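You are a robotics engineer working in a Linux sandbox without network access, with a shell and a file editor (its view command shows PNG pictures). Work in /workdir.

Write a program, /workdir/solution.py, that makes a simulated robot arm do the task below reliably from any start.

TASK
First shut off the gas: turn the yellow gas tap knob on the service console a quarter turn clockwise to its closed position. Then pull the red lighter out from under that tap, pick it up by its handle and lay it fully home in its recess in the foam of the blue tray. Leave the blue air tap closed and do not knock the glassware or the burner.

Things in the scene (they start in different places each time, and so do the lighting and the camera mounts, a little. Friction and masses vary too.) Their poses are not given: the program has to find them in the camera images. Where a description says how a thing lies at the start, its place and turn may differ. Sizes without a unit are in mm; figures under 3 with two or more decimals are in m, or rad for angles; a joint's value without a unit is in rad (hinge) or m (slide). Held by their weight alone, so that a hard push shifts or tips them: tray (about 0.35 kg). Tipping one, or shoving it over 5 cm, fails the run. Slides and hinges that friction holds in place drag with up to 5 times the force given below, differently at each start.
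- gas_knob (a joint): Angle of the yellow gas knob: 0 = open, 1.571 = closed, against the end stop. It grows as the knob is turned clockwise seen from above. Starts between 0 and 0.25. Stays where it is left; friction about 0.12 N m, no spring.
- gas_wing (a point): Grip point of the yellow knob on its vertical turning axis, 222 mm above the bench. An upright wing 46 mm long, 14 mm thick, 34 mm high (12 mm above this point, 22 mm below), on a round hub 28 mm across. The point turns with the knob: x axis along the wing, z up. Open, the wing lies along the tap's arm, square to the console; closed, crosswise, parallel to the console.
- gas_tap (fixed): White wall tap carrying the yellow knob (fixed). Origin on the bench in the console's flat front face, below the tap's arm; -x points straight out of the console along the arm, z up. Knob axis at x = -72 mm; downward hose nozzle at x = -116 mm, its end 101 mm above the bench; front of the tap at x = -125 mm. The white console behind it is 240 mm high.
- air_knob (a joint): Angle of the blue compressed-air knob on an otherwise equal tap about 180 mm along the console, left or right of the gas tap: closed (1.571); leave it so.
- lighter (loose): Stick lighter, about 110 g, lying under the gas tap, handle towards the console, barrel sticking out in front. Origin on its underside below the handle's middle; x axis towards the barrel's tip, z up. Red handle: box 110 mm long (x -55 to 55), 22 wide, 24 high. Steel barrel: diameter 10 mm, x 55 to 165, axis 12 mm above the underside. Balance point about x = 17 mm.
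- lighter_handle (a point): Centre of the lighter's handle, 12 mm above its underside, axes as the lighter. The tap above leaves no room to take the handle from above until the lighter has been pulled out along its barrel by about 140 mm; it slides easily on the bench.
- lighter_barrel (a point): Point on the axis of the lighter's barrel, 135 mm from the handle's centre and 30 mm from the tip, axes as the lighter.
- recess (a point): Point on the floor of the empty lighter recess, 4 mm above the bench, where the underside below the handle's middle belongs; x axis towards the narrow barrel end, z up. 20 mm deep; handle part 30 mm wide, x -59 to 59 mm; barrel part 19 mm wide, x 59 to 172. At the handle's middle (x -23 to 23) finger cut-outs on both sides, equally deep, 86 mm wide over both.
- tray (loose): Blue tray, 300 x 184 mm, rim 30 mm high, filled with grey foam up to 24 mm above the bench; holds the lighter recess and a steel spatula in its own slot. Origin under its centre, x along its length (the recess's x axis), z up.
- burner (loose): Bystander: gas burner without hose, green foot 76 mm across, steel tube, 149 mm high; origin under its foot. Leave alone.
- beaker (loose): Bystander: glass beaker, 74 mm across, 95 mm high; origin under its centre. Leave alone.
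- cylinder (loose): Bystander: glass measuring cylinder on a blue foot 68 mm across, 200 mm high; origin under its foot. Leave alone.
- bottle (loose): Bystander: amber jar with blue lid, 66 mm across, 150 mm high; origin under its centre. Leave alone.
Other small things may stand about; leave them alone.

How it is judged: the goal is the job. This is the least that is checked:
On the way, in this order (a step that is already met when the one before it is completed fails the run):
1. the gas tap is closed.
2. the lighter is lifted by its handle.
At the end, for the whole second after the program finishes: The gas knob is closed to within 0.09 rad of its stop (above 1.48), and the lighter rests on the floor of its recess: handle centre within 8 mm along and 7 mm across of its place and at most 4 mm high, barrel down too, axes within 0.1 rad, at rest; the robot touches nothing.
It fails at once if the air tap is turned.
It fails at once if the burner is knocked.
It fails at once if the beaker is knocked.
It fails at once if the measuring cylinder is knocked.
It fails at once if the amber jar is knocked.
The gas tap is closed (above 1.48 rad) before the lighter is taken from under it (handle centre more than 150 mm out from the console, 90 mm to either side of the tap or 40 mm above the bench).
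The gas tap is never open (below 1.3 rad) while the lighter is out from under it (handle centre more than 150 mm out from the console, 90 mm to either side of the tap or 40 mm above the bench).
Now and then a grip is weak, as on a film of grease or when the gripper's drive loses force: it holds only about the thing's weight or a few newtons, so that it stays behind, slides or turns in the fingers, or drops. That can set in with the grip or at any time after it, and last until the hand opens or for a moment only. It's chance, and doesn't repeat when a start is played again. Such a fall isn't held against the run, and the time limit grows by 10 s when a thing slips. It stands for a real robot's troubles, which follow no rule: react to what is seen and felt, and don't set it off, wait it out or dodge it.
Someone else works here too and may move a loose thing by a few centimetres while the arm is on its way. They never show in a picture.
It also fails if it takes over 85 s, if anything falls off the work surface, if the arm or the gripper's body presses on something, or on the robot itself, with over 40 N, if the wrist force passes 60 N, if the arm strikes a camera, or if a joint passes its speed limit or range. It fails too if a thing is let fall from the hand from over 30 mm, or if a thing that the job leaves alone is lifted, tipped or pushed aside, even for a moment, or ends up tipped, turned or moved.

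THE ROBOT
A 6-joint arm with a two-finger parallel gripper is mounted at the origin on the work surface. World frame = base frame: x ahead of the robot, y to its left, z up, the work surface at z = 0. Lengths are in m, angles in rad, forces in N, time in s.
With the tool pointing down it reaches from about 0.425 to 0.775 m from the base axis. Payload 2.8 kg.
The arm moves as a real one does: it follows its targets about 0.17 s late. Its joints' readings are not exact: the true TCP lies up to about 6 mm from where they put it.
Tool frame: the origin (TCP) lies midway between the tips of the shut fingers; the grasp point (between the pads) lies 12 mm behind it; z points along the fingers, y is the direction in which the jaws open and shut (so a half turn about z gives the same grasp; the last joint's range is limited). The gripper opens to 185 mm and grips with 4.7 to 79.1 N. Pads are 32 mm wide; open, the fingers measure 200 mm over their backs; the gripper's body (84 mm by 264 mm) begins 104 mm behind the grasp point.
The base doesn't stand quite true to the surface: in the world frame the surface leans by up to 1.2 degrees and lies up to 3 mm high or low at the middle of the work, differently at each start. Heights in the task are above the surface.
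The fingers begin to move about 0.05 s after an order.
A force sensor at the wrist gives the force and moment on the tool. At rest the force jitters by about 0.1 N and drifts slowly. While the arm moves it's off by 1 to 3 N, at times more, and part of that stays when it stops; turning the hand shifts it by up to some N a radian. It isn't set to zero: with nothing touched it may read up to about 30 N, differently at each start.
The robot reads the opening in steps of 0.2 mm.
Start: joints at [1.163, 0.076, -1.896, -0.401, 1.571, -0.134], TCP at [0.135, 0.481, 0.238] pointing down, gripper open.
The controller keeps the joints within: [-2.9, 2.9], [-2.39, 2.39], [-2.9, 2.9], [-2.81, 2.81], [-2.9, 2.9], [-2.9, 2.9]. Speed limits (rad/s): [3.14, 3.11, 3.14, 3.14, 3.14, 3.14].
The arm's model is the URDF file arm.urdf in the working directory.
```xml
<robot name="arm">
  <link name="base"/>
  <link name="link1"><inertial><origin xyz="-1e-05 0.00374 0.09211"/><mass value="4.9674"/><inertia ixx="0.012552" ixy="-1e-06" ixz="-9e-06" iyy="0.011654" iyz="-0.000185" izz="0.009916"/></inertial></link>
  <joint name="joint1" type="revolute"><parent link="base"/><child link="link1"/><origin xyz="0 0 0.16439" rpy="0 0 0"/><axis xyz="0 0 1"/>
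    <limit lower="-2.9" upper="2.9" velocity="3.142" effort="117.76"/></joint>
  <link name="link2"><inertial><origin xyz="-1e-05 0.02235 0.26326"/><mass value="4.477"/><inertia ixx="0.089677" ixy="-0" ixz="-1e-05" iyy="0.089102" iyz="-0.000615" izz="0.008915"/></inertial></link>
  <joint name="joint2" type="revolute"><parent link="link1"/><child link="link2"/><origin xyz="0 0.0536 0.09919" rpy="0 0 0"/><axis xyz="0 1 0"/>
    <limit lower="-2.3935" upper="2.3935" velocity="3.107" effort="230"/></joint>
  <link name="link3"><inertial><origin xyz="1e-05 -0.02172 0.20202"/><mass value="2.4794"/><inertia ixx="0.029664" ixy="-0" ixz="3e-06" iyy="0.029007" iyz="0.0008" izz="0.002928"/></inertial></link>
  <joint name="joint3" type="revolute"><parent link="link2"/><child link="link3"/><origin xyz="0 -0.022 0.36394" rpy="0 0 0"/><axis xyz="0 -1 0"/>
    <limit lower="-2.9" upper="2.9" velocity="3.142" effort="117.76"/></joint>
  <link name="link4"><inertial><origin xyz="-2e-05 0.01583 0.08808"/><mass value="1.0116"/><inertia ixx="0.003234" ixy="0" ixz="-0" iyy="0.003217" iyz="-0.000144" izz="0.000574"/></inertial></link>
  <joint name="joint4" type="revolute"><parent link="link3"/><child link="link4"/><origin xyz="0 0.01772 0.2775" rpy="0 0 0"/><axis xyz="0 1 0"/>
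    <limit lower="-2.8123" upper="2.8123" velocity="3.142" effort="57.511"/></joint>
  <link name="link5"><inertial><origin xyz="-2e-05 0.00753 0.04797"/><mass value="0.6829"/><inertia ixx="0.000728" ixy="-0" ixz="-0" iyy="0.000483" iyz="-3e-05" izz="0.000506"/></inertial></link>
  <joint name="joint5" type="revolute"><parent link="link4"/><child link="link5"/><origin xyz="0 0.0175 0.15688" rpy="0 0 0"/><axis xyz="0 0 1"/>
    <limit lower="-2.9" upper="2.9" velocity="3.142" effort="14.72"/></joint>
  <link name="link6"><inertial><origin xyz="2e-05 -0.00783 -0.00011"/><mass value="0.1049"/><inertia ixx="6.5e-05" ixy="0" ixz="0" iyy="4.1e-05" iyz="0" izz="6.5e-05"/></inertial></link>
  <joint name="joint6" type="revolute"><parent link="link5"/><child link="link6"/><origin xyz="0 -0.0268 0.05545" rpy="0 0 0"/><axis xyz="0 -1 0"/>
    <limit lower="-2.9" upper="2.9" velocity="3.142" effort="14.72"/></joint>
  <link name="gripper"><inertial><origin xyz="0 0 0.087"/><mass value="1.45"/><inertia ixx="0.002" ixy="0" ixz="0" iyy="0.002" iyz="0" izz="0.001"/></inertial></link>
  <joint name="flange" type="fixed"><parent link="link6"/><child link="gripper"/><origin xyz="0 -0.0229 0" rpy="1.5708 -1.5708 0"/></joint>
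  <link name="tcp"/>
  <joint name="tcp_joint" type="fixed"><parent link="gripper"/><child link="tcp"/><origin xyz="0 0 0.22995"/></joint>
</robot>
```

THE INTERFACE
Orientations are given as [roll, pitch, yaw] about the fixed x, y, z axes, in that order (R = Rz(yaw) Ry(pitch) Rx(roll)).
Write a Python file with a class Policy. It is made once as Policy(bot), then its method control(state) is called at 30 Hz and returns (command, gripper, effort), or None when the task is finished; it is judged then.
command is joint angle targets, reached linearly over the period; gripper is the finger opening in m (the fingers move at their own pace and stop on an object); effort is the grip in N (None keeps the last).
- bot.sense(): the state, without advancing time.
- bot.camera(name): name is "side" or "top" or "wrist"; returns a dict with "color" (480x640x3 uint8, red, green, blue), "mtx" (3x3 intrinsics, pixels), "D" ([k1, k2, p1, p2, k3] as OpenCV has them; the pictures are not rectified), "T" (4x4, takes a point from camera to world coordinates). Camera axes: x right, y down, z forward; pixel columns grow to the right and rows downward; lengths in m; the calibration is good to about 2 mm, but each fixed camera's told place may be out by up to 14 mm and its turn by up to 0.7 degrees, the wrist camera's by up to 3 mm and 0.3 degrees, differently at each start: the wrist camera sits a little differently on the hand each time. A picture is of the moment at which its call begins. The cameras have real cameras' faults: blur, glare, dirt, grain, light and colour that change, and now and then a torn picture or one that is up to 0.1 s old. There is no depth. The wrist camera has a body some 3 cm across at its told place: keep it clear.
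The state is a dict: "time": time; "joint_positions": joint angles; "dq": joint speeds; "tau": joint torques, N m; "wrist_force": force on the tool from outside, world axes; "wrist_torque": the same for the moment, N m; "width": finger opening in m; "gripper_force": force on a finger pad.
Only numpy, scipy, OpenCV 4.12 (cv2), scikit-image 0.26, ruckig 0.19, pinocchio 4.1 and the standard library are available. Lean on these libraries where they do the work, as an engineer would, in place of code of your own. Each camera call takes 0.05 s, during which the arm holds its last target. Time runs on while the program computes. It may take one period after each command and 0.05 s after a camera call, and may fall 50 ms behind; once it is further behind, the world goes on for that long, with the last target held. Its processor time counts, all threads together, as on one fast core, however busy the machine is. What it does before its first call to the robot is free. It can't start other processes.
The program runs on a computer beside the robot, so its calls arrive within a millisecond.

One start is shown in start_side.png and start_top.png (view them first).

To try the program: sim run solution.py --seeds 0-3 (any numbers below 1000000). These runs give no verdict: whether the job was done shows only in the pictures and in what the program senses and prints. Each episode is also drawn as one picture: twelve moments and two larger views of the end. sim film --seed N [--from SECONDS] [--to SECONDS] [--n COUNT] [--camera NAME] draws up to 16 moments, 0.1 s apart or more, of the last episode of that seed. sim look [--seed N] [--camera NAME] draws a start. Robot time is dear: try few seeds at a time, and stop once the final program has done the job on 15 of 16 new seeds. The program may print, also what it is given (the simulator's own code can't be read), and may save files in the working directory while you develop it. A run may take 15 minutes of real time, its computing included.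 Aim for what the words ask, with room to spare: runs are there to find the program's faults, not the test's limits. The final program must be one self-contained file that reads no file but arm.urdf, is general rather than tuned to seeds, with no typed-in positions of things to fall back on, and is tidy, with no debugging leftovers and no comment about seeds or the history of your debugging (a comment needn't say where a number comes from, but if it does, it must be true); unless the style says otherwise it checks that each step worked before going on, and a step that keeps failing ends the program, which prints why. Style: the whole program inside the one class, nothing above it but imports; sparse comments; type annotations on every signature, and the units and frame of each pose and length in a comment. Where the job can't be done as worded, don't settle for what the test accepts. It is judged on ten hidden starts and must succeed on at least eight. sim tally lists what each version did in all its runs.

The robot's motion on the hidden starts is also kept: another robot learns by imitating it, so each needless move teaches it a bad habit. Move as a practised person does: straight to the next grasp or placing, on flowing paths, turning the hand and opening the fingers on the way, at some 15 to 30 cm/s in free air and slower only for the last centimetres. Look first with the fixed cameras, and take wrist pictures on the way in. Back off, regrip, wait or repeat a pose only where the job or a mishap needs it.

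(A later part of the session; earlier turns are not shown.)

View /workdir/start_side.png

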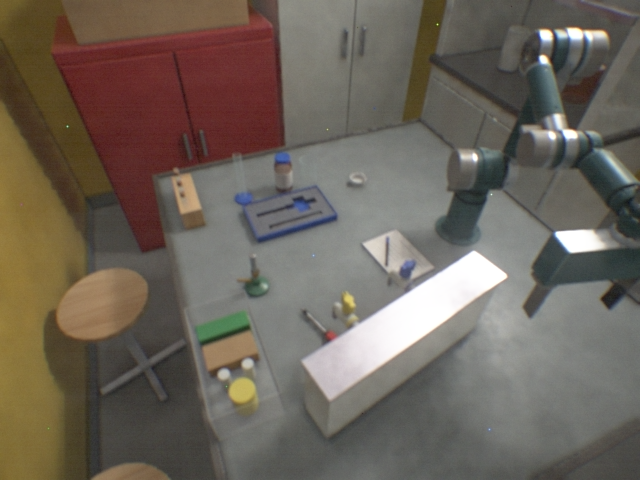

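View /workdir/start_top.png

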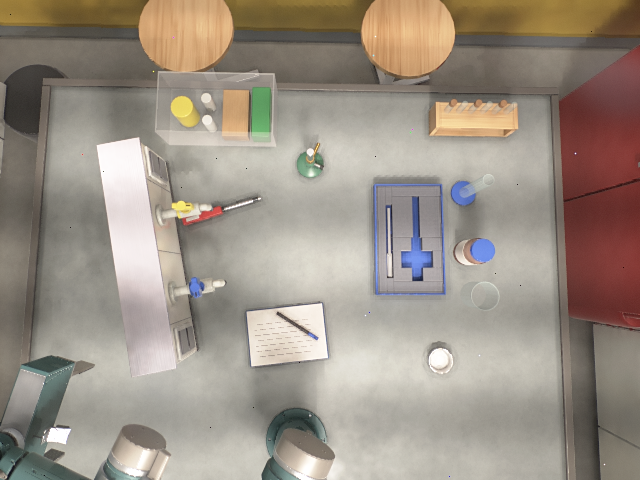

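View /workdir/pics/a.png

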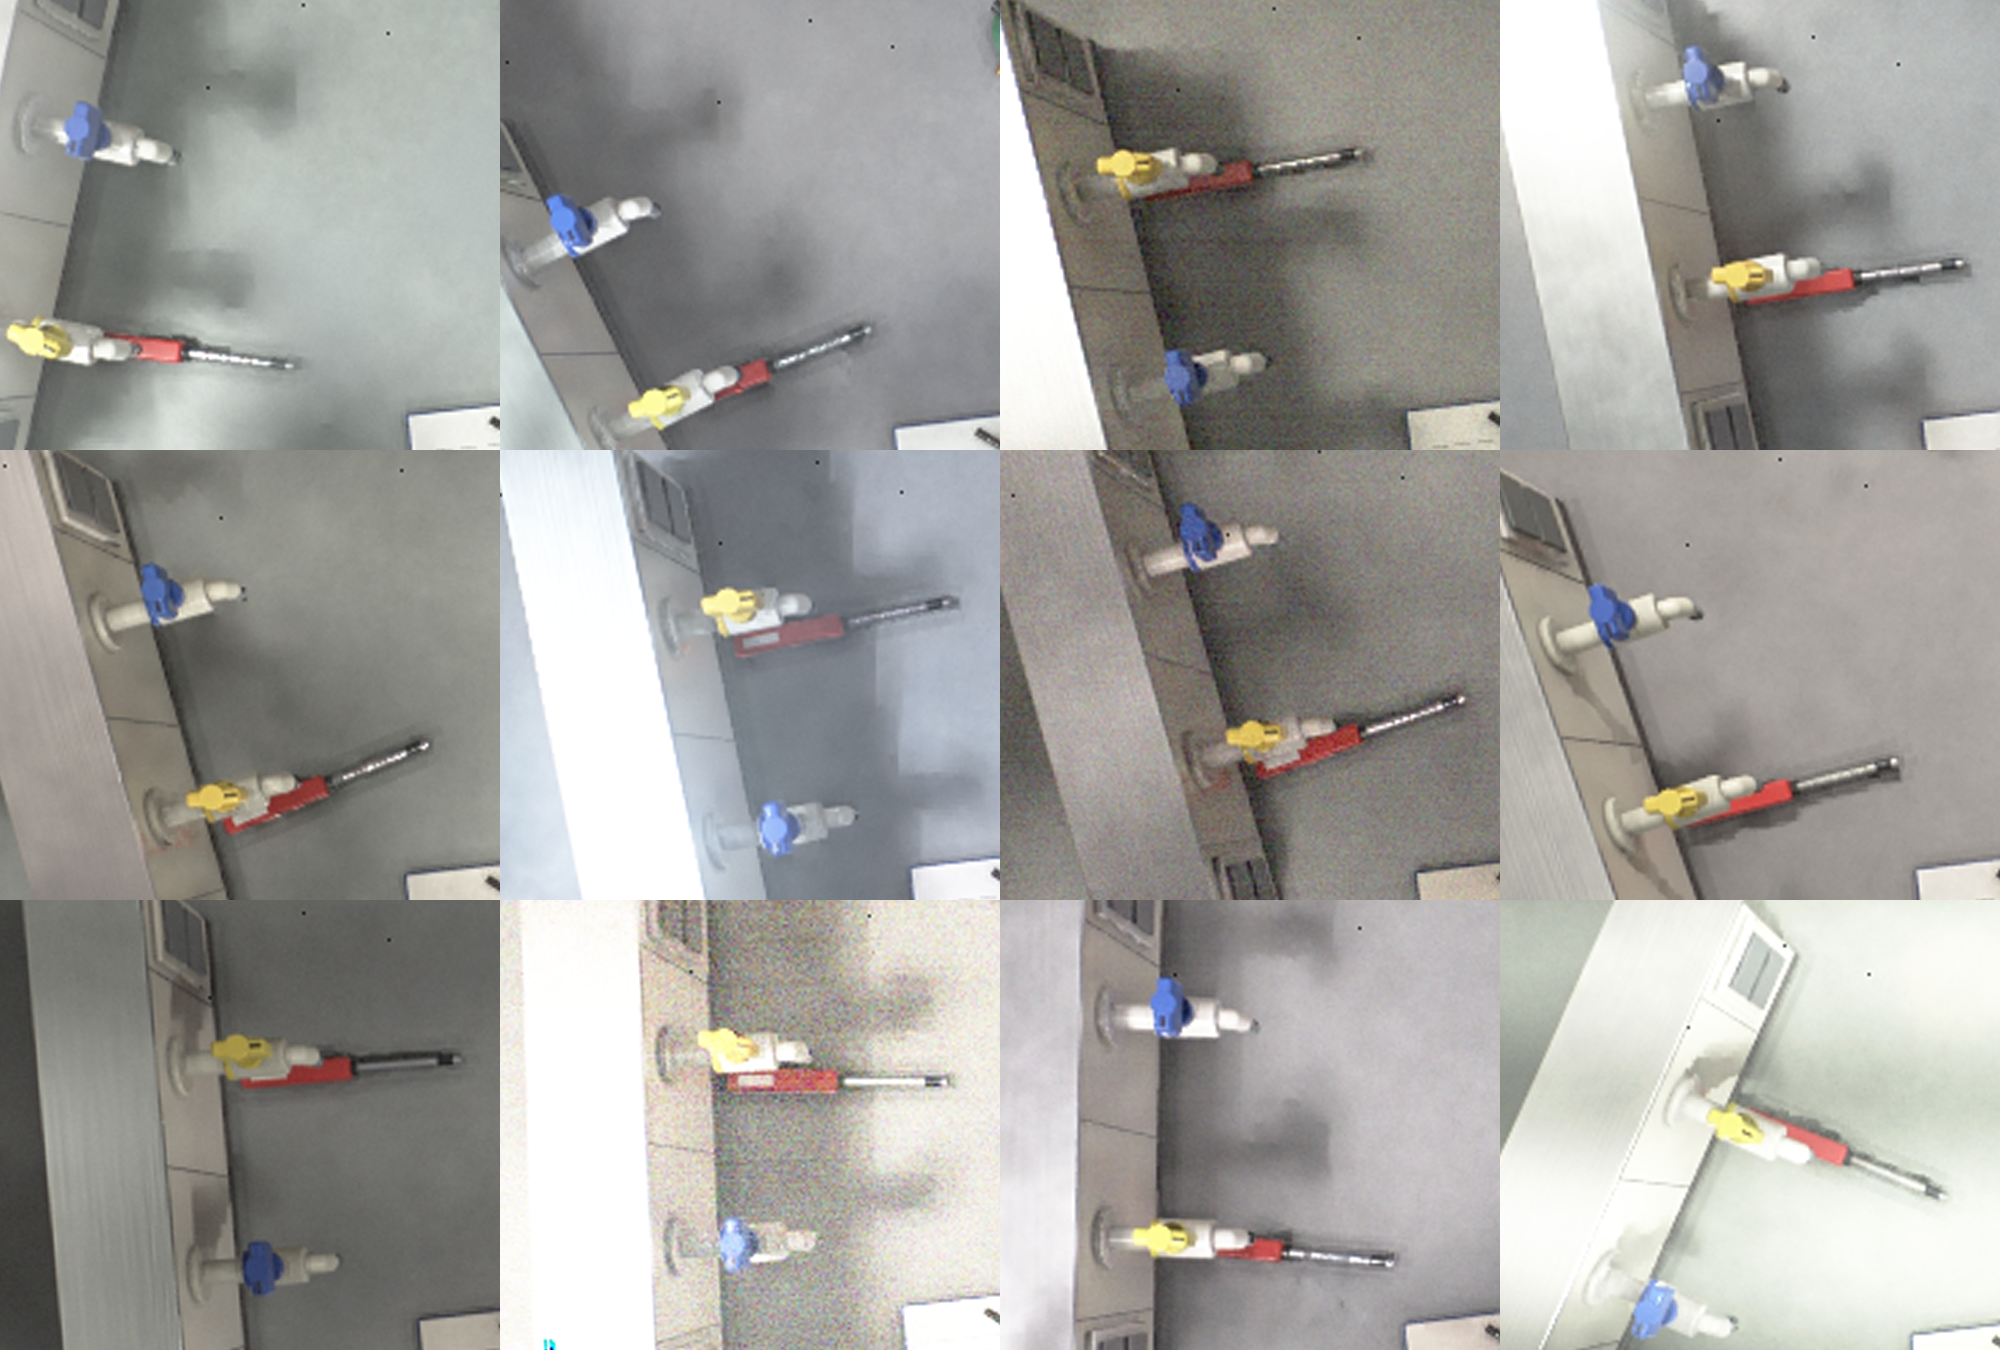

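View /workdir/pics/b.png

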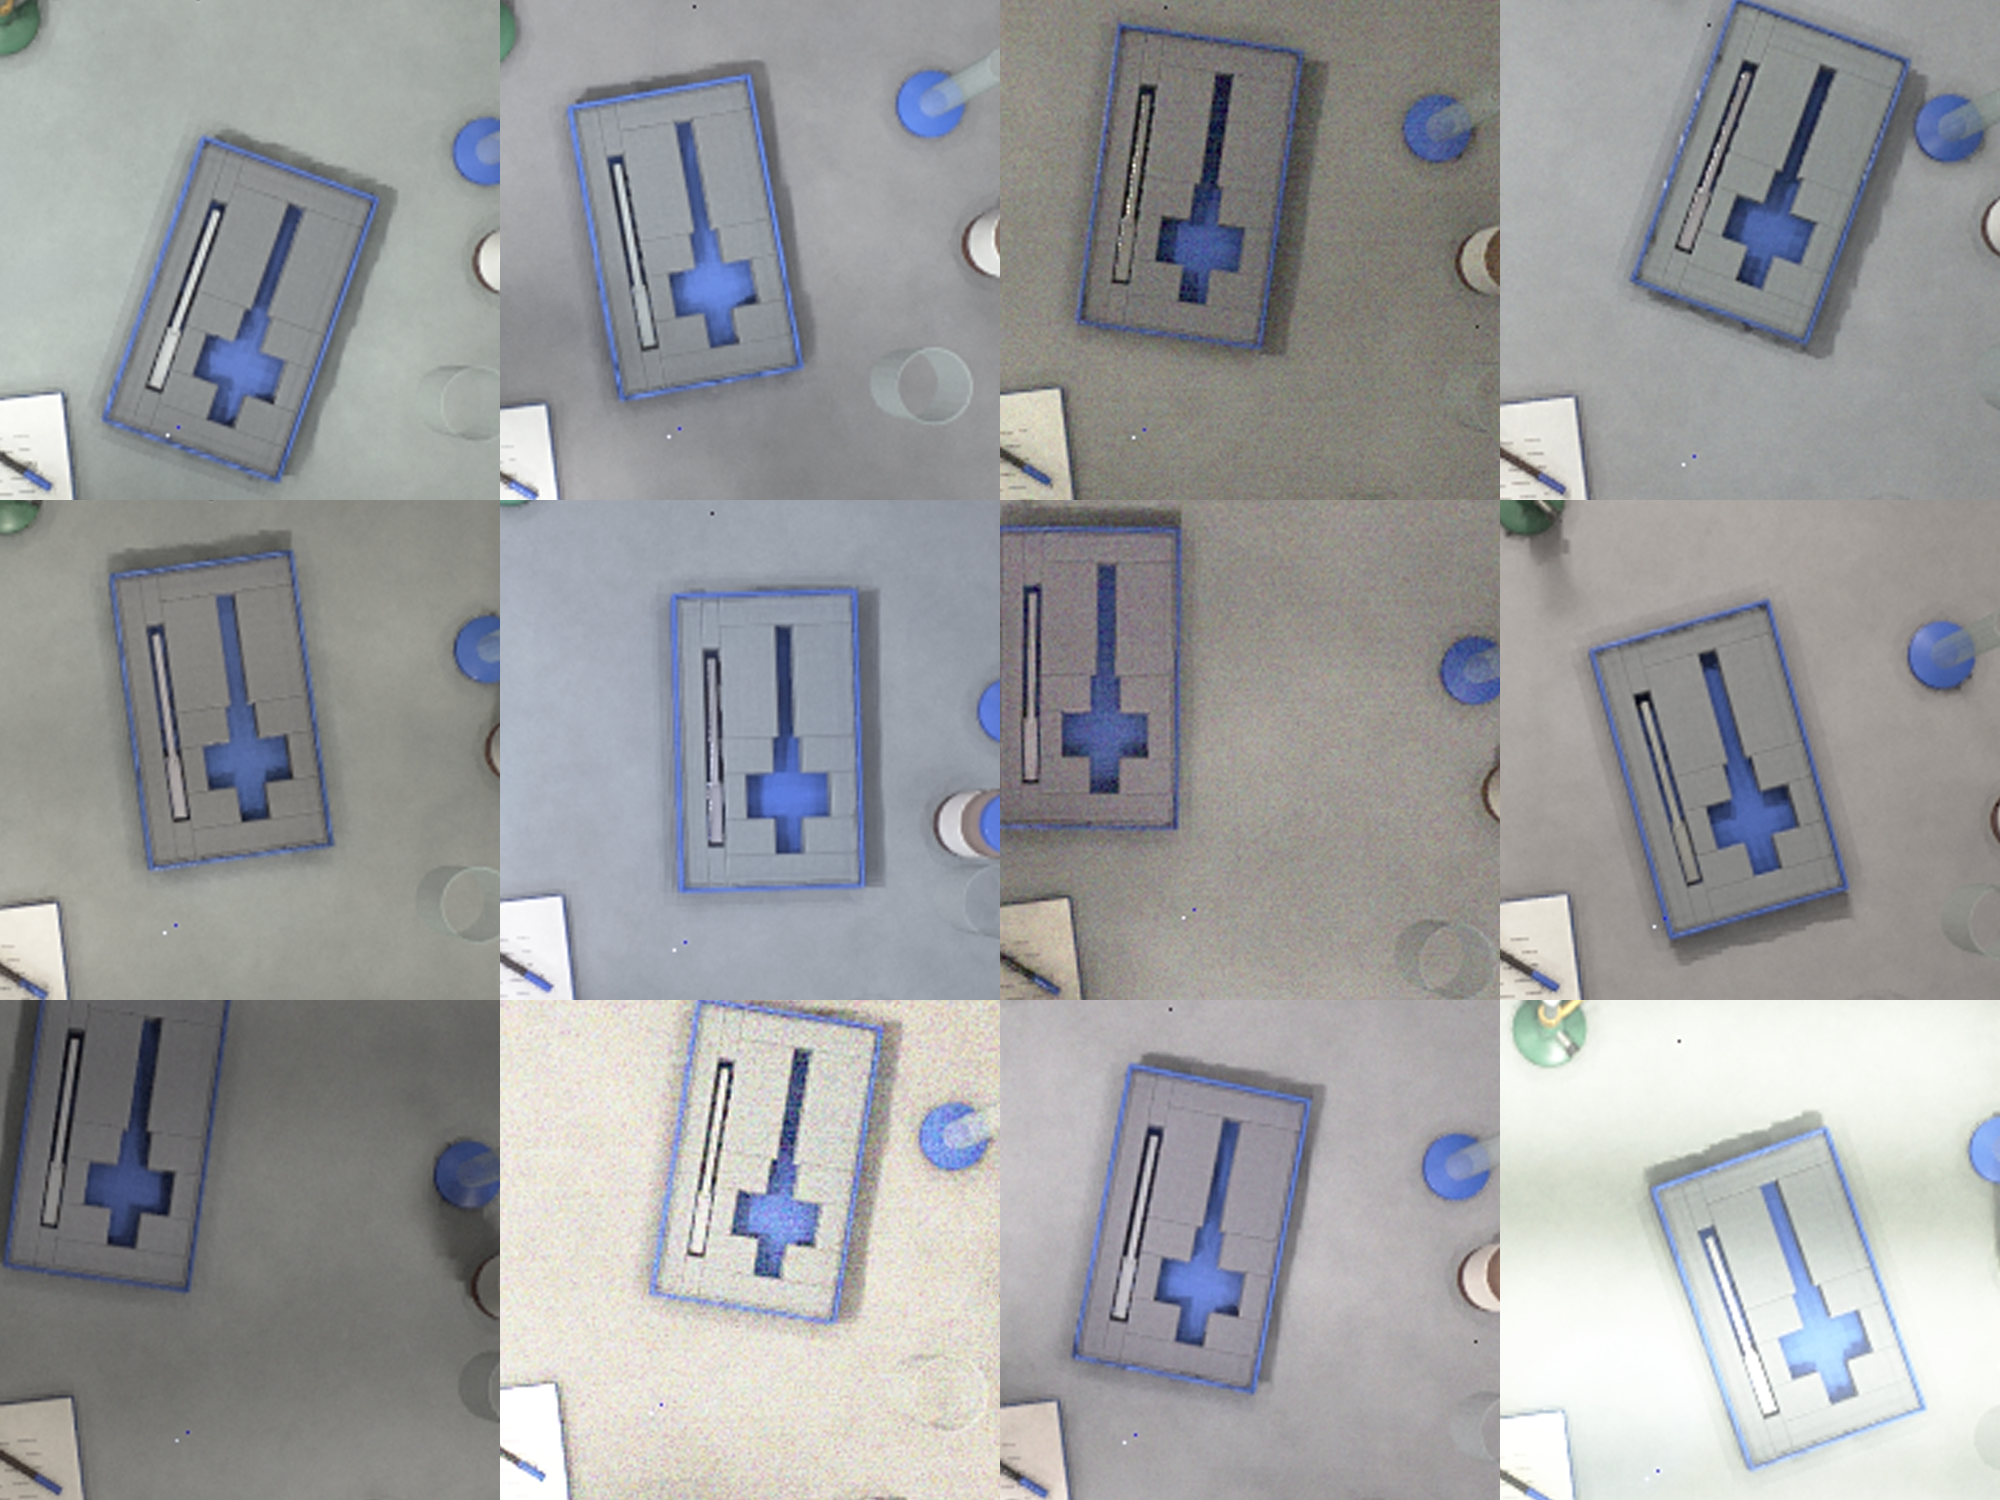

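```bash
cd /workdir; cat > dev/kin.py <<'E'
import pinocchio as pin,numpy as np,pickle,cv2
np.set_printoptions(precision=4,suppress=True)
m=pin.buildModelFromUrdf('arm.urdf');d=m.createData();f=m.getFrameId('tcp')
for i in range(3):
    s=pickle.load(open(f'data/s{i}.pkl','rb'))
    pin.framesForwardKinematics(m,d,s['st']['joint_positions']);T=d.oMf[f].homogeneous
    print(T);print(np.linalg.inv(T)@s['wrist']['T'])
ims=[pickle.load(open(f'data/s{i}.pkl','rb'))['wrist']['color'][:,:,::-1] for i in range(12)]
cv2.imwrite('pics/a.png',np.vstack([np.hstack(ims[i:i+3]) for i in(0,3,6,9)]))
E
python dev/kin.py
```

View /workdir/pics/a.png

```text
[[ 0.2704  0.9628 -0.0008  0.135 ]
 [ 0.9627 -0.2704 -0.0018  0.4809]
 [-0.0019 -0.0003 -1.      0.2377]
 [ 0.      0.      0.      1.    ]]
[[-0.0004 -0.9682 -0.2503  0.0817]
 [ 1.     -0.0004 -0.0001  0.0216]
 [-0.     -0.2503  0.9682 -0.2082]
 [ 0.      0.      0.      1.    ]]
[[ 0.2704  0.9628 -0.0008  0.135 ]
 [ 0.9628 -0.2704 -0.0018  0.4809]
 [-0.0019 -0.0003 -1.      0.2377]
 [ 0.      0.      0.      1.    ]]
[[-0.0004 -0.9682 -0.2503  0.0817]
 [ 1.     -0.0004 -0.0001  0.0216]
 [-0.     -0.2503  0.9682 -0.2082]
 [ 0.      0.      0.      1.    ]]
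[[ 0.2704  0.9628 -0.0008  0.135 ]
 [ 0.9627 -0.2704 -0.0018  0.4809]
 [-0.0019 -0.0003 -1.      0.2377]
 [ 0.      0.      0.      1.    ]]
[[-0.0004 -0.9682 -0.2503  0.0817]
 [ 1.     -0.0004 -0.0001  0.0216]
 [-0.     -0.2503  0.9682 -0.2082]
 [ 0.      0.      0.      1.    ]]
```

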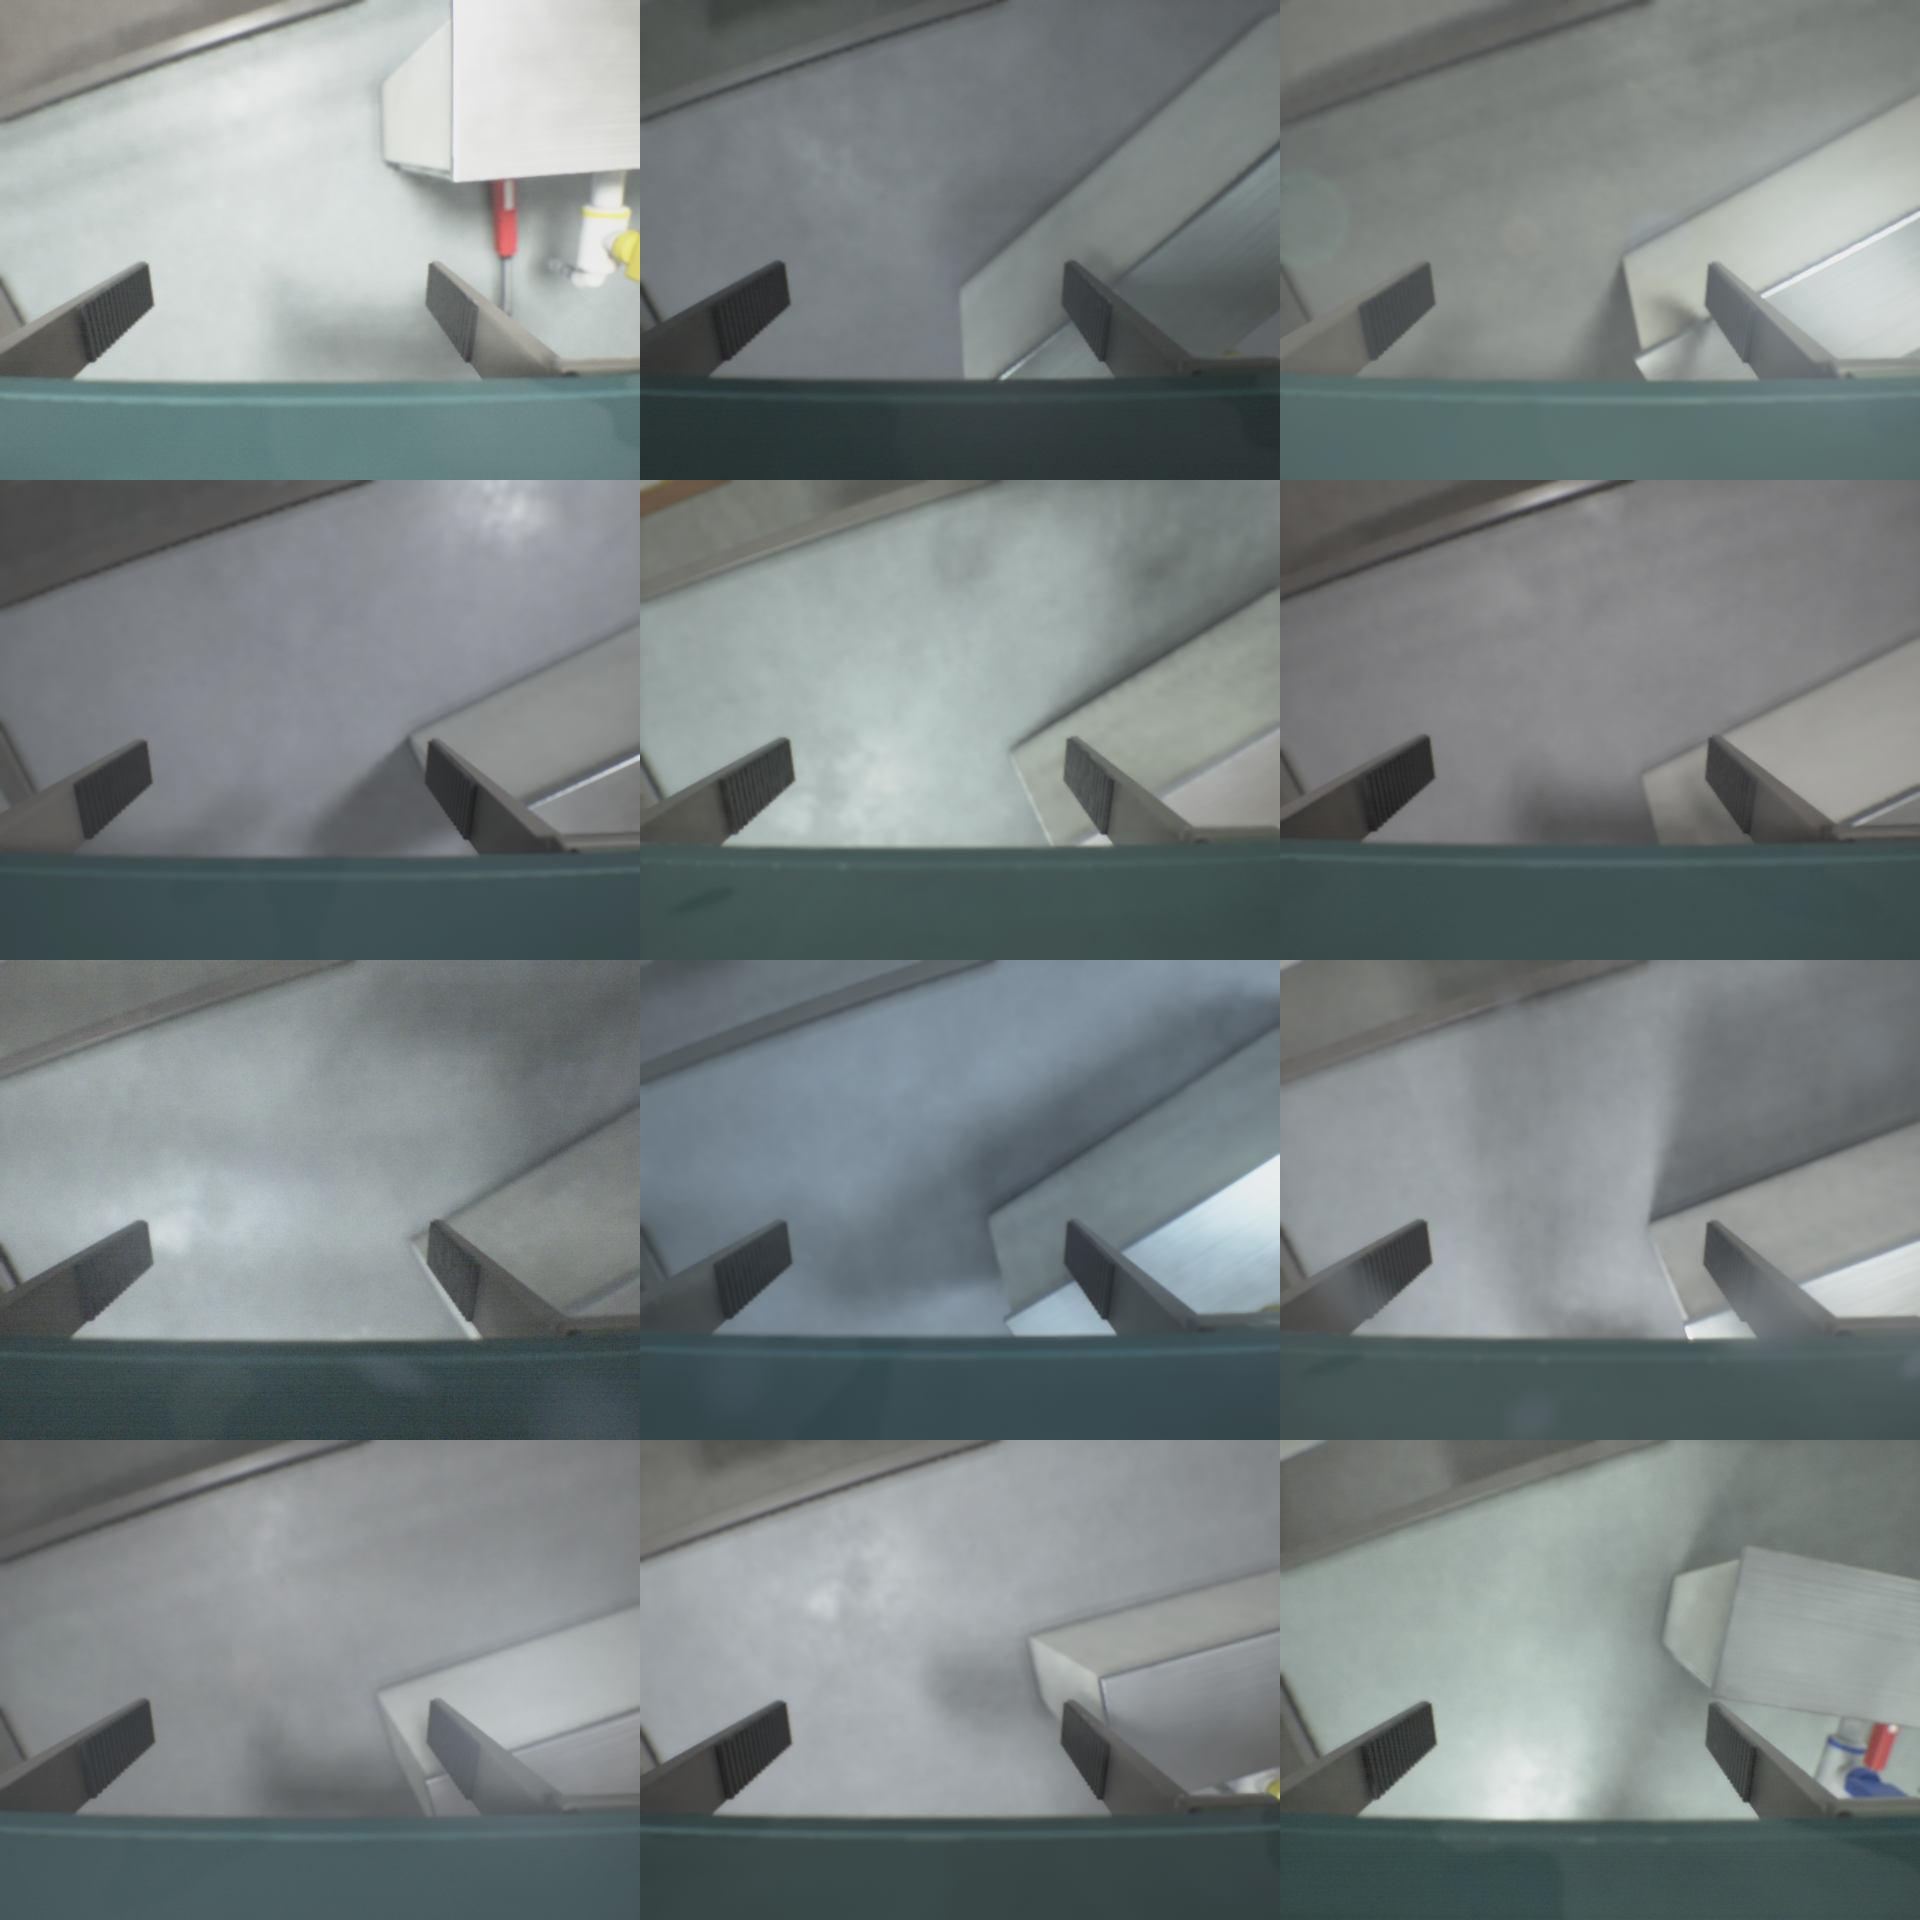

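```bash
cd /workdir; cat > dev/coarse.py <<'E'
import pickle,cv2,numpy as np,time
def prep(c):
    im=cv2.undistort(c['color'],c['mtx'],np.array(c['D'],float)).astype(np.float32)
    im=cv2.GaussianBlur(im,(0,0),0.8)
    s=im[60:360:6,60:580:6].reshape(-1,3)
    im*=np.median(s.mean(1)[:,None]/(s+1),0)
    r,g,b=cv2.split(im); n=np.maximum(np.maximum(r,g),b)+20
    return dict(P=c['mtx']@np.linalg.inv(c['T'])[:3],T=c['T'],K=c['mtx'],
      red=(r-np.maximum(g,b)-np.abs(g-b))/n,yellow=(np.minimum(r,g)-b-np.abs(r-g))/n,blue=(b-np.maximum(r,g))/n,green=(g-np.maximum(r,b))/n)
def back(v,uv,z):
    d=v['T'][:3,:3]@np.linalg.solve(v['K'],[*uv,1]);o=v['T'][:3,3]
    return o+d*(z-o[2])/d[2]
def blobs(v,col,th,z):
    n,l,st,ce=cv2.connectedComponentsWithStats((v[col]>th).astype(np.uint8))
    s=(v['T'][2,3]-z)/v['K'][0,0]
    return [(back(v,ce[i],z),st[i,4]*s*s) for i in range(1,n) if st[i,4]>5]
def knobs(v):
    Y=[p for p,a in blobs(v,'yellow',.12,.222) if 3e-4<a<2.5e-3];B=[p for p,a in blobs(v,'blue',.15,.222) if 3e-4<a<2.5e-3]
    R=[p for p,a in blobs(v,'red',.15,.02) if 2e-4<a<4e-3]
    return min(((abs(np.linalg.norm(y-b)-.18)+.2*min(np.linalg.norm((r-y)[:2]) for r in R),y,b) for y in Y for b in B),key=lambda t:t[0])
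def tray(v):
    res=.004;A=np.array([[res,0,0.0],[0,res,-.7],[0,0,.024],[0,0,1]])
    o=cv2.warpPerspective(cv2.GaussianBlur(np.clip(v['blue'],0,.3),(0,0),1),v['P']@A,(250,350),flags=cv2.INTER_LINEAR|cv2.WARP_INVERSE_MAP)
    best=(-1,)
    g=(np.mgrid[-55:56,-55:56]*res)
    for a in np.radians(np.arange(-180,180,4)):
        x=g[1]*np.cos(a)+g[0]*np.sin(a);y=-g[1]*np.sin(a)+g[0]*np.cos(a)
        t=((abs(x)<.059)&(abs(y)<.015))|((abs(x)<.023)&(abs(y)<.043))|((x>0)&(x<.172)&(abs(y)<.0095))
        r=cv2.matchTemplate(o,t.astype(np.float32),cv2.TM_CCOEFF_NORMED)
        _,m,_,l=cv2.minMaxLoc(r)
        if m>best[0]:best=(m,(l[0]+55)*res,(l[1]+55)*res-.7,a)
    return best
if __name__=='__main__':
  np.set_printoptions(precision=3,suppress=True)
  for i in range(12):
    v=prep(pickle.load(open(f'data/s{i}.pkl','rb'))['top']);t=time.time()
    c,y,b=knobs(v);print(i,round(c,3),y,b,np.linalg.norm(y-b).round(3),np.array(tray(v)),[(p[:2],round(a*1e6)) for p,a in blobs(v,'green',.08,.01) if a>5e-4 and a<6e-3],round(time.time()-t,2))
E
python dev/coarse.py
```

```text
0 0.007 [0.413 0.426 0.222] [0.59  0.388 0.222] 0.181 [ 0.719  0.38  -0.236 -0.349] [(array([ 0.728, -0.003]), 2449)] 0.32
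1 0.014 [0.36  0.33  0.222] [0.514 0.405 0.222] 0.172 [ 0.638  0.464 -0.212  0.209] [(array([0.717, 0.017]), 2630)] 0.31
2 0.006 [0.556 0.348 0.222] [0.38  0.301 0.222] 0.182 [ 0.706  0.504 -0.2   -0.14 ] [(array([ 0.827, -0.02 ]), 1902)] 0.26
3 0.009 [0.466 0.256 0.222] [0.637 0.291 0.222] 0.174 [ 0.69   0.52  -0.268 -0.349] [(array([ 0.818, -0.075]), 2691)] 0.27
4 0.004 [0.409 0.278 0.222] [0.583 0.326 0.222] 0.181 [ 0.744  0.488 -0.244  0.14 ] [(array([ 0.752, -0.001]), 2812)] 0.28
5 0.015 [0.568 0.263 0.222] [0.379 0.223 0.222] 0.194 [ 0.629  0.456 -0.284  0.   ] [(array([ 0.778, -0.017]), 2480)] 0.25
6 0.006 [0.459 0.246 0.222] [0.629 0.294 0.222] 0.177 [ 0.749  0.516 -0.104  0.   ] [(array([ 0.799, -0.034]), 2075)] 0.24
7 0.012 [0.395 0.308 0.222] [0.555 0.364 0.222] 0.17 [ 0.656  0.432 -0.252  0.279] [(array([ 0.751, -0.024]), 2736)] 0.28
8 0.008 [0.572 0.26  0.222] [0.389 0.242 0.222] 0.185 [ 0.775  0.56  -0.128 -0.14 ] [(array([ 0.832, -0.001]), 2440)] 0.27
9 0.016 [0.582 0.271 0.222] [0.413 0.262 0.222] 0.169 [ 0.656  0.532 -0.276 -0.14 ] [(array([0.79, 0.02]), 2407)] 0.27
10 0.023 [0.415 0.32  0.222] [0.611 0.314 0.222] 0.196 [ 0.717  0.464 -0.196 -0.209] [(array([ 0.796, -0.002]), 2710)] 0.25
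11 0.013 [0.509 0.264 0.222] [0.35  0.333 0.222] 0.173 [ 0.592  0.404 -0.324  0.349] [] 0.27
```

```bash
cd /workdir; cat > dev/explore.py <<'E'
import sys;sys.path.insert(0,'/workdir/dev')
import numpy as np,pinocchio as pin,pickle,time
from coarse import *
class Policy:
    def __init__(s,bot):
        s.bot=bot;s.m=pin.buildModelFromUrdf('arm.urdf');s.d=s.m.createData();s.f=s.m.getFrameId('tcp')
        s.g=s.job();s.log=[];s.pics=[];s.w=.185;s.e=40;s.q=None
    def fk(s,q):
        pin.framesForwardKinematics(s.m,s.d,q);return s.d.oMf[s.f].homogeneous.copy()
    def ik(s,p):
        c,n=np.cos(p[3]),np.sin(p[3]);R=np.array([[c,n,0],[n,-c,0],[0,0,-1.]]);q=s.q.copy()
        for _ in range(4):
            T=s.fk(q);J=pin.computeFrameJacobian(s.m,s.d,q,s.f,pin.LOCAL_WORLD_ALIGNED)
            q+=np.linalg.solve(J,np.r_[p[:3]-T[:3,3],pin.log3(R@T[:3,:3].T)])
        return q
    def snap(s,tag,n='wrist'):
        st=s.bot.sense();c=s.bot.camera(n);c.update(st=st,tag=tag,name=n,after=s.bot.sense()['time']);s.pics.append(c);return c
    def move(s,p,T,tag=None):
        a=s.p.copy();t0=s.st['time'];k=0
        while True:
            u=min(1,(s.st['time']+1/30-t0)/T);s.p=a+(np.array(p)-a)*(10*u**3-15*u**4+6*u**5);yield
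            k+=1
            if tag and k%12==0:s.snap(tag);s.st=s.bot.sense()
            if u>=1:break
    def wait(s,T):
        for _ in range(int(T*30)):yield
    def job(s):
        v=prep(s.snap('top','top'));s.snap('start');_,y,b=knobs(v);_,tx,ty,ta=tray(v)
        u=(b-y)[:2];u/=np.linalg.norm(u);u*=np.sign(u[0]);n=np.array([u[1],-u[0]]);a=np.arctan2(n[1],n[0]);yield
        s.w=.05
        yield from s.move(s.p+[0,0,.06,0],.6)
        yield from s.move([*y[:2],.30,a+np.pi],2,'toknob')
        yield from s.wait(.5);c=s.snap('knob30');w=prep(c)
        y2=min((p for p,A in blobs(w,'yellow',.12,.225) if A>3e-4),key=lambda p:np.linalg.norm(p-y));print(y,y2);off=(y2-y)[:2];y=y2;yield
        yield from s.move([*y[:2],.26,a+np.pi],.6)
        yield from s.wait(.5);s.snap('knob26');yield
        yield from s.move([*y[:2],.26,a+np.pi/2],1.2)
        yield from s.wait(.5);s.snap('knob26b');yield
        B=y[:2]+n*.135
        yield from s.move([*B,.26,a],1.5,'tobarrel')
        yield from s.wait(.4);s.snap('bar26');yield
        yield from s.move([*B,.12,a],1.,'tobarrel')
        yield from s.wait(.4);s.snap('bar12');yield
        yield from s.move([*B,.05,a],.7)
        s.w=.07
        yield from s.wait(.4);s.snap('bar5');s.snap('top2','top');yield
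        yield from s.move([*B,.022,a],.5)
        yield from s.wait(.4);f0=s.st['wrist_force'].copy()
        while abs(s.st['wrist_force'][2]-f0[2])<5 and s.p[2]>-.015:
            s.p[2]-=.0004;yield
        print('touch',s.p,s.fk(s.st['joint_positions'])[:3,3])
        yield from s.wait(.5);s.snap('touch');print(s.fk(s.st['joint_positions'])[:3,3],s.st['wrist_force']-f0);yield
        yield from s.move([*B,.1,a],.8)
        R=np.array([tx,ty])+off;s.w=.022
        yield from s.move([*R,.1,ta],2.4,'totray')
        yield from s.wait(.4);s.snap('tray10');yield
        yield from s.move([*R,.05,ta],.6)
        yield from s.wait(.4);s.snap('tray5');s.snap('top3','top');s.snap('side3','side');yield
        fn='/workdir/data/ex_%d.pkl'%time.time_ns();print(fn);pickle.dump((s.log,s.pics),open(fn,'wb'))
    def control(s,st):
        s.st=st
        if s.q is None:
            s.q=st['joint_positions'].copy();T=s.fk(s.q);s.p=np.r_[T[:3,3],np.arctan2(T[1,0],T[0,0])]
        try:next(s.g)
        except StopIteration:return None
        s.q=s.ik(s.p);s.log.append((st,s.q.copy(),s.p.copy(),s.bot.sense()['time']));return s.q,s.w,s.e
E
time sim run dev/explore.py --seeds 4-6 | tee dev/ex.log;  i=4; for f in $(grep -o '/workdir/data/ex_.*pkl' dev/ex.log); do mv $f data/e$i.pkl; i=$((i+1)); done
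```

```text
seed 4: stopped at 14.00 s: the force at the wrist passed 60 N (14.0 s, 0.09 s of it while the program computed)
  peaks (forces smoothed over 0.04 s; joint_speed as a share of its limit): {'wrist_N': 60.41, 'joint_speed': 0.74}
  printed:
    [0.40895574 0.27826132 0.222     ] [0.41153132 0.27845013 0.225     ]
    touch [ 4.47244593e-01  1.48259641e-01  1.20000000e-03 -1.30306659e+00] [0.44737419 0.14809349 0.00327336]
seed 5: ran (20.81 s, 0.07 s of it while the program computed)
  peaks (forces smoothed over 0.04 s; joint_speed as a share of its limit): {'wrist_N': 45.05, 'joint_speed': 0.74}
  printed:
    [0.56843014 0.26327033 0.222     ] [0.56629176 0.26929671 0.225     ]
    touch [ 5.94637795e-01  1.37306171e-01 -1.20000000e-03 -1.35925138e+00] [0.59472153 0.13732372 0.00090868]
    [0.59488165 0.13734991 0.00082627] [-25.86779495  -4.54468984  36.31298291]
    /workdir/data/ex_1799220829073608521.pkl
seed 6: stopped at 14.28 s: the force at the wrist passed 60 N (14.28 s, 0.07 s of it while the program computed)
  peaks (forces smoothed over 0.04 s; joint_speed as a share of its limit): {'wrist_N': 60.02, 'joint_speed': 0.74}
  printed:
    [0.45857779 0.2455373  0.222     ] [0.46261191 0.24709484 0.225     ]
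    touch [ 4.99436149e-01  1.17214217e-01  1.20000000e-03 -1.29452303e+00] [0.499556   0.11714143 0.00332604]
seed 4 drawn, picture: /workdir/pics/film_15_4.png
seed 5 drawn, picture: /workdir/pics/film_15_5.png
seed 6 drawn, picture: /workdir/pics/film_15_6.png
3 run

real	0m44.327s
user	0m0.043s
sys	0m0.016s
```

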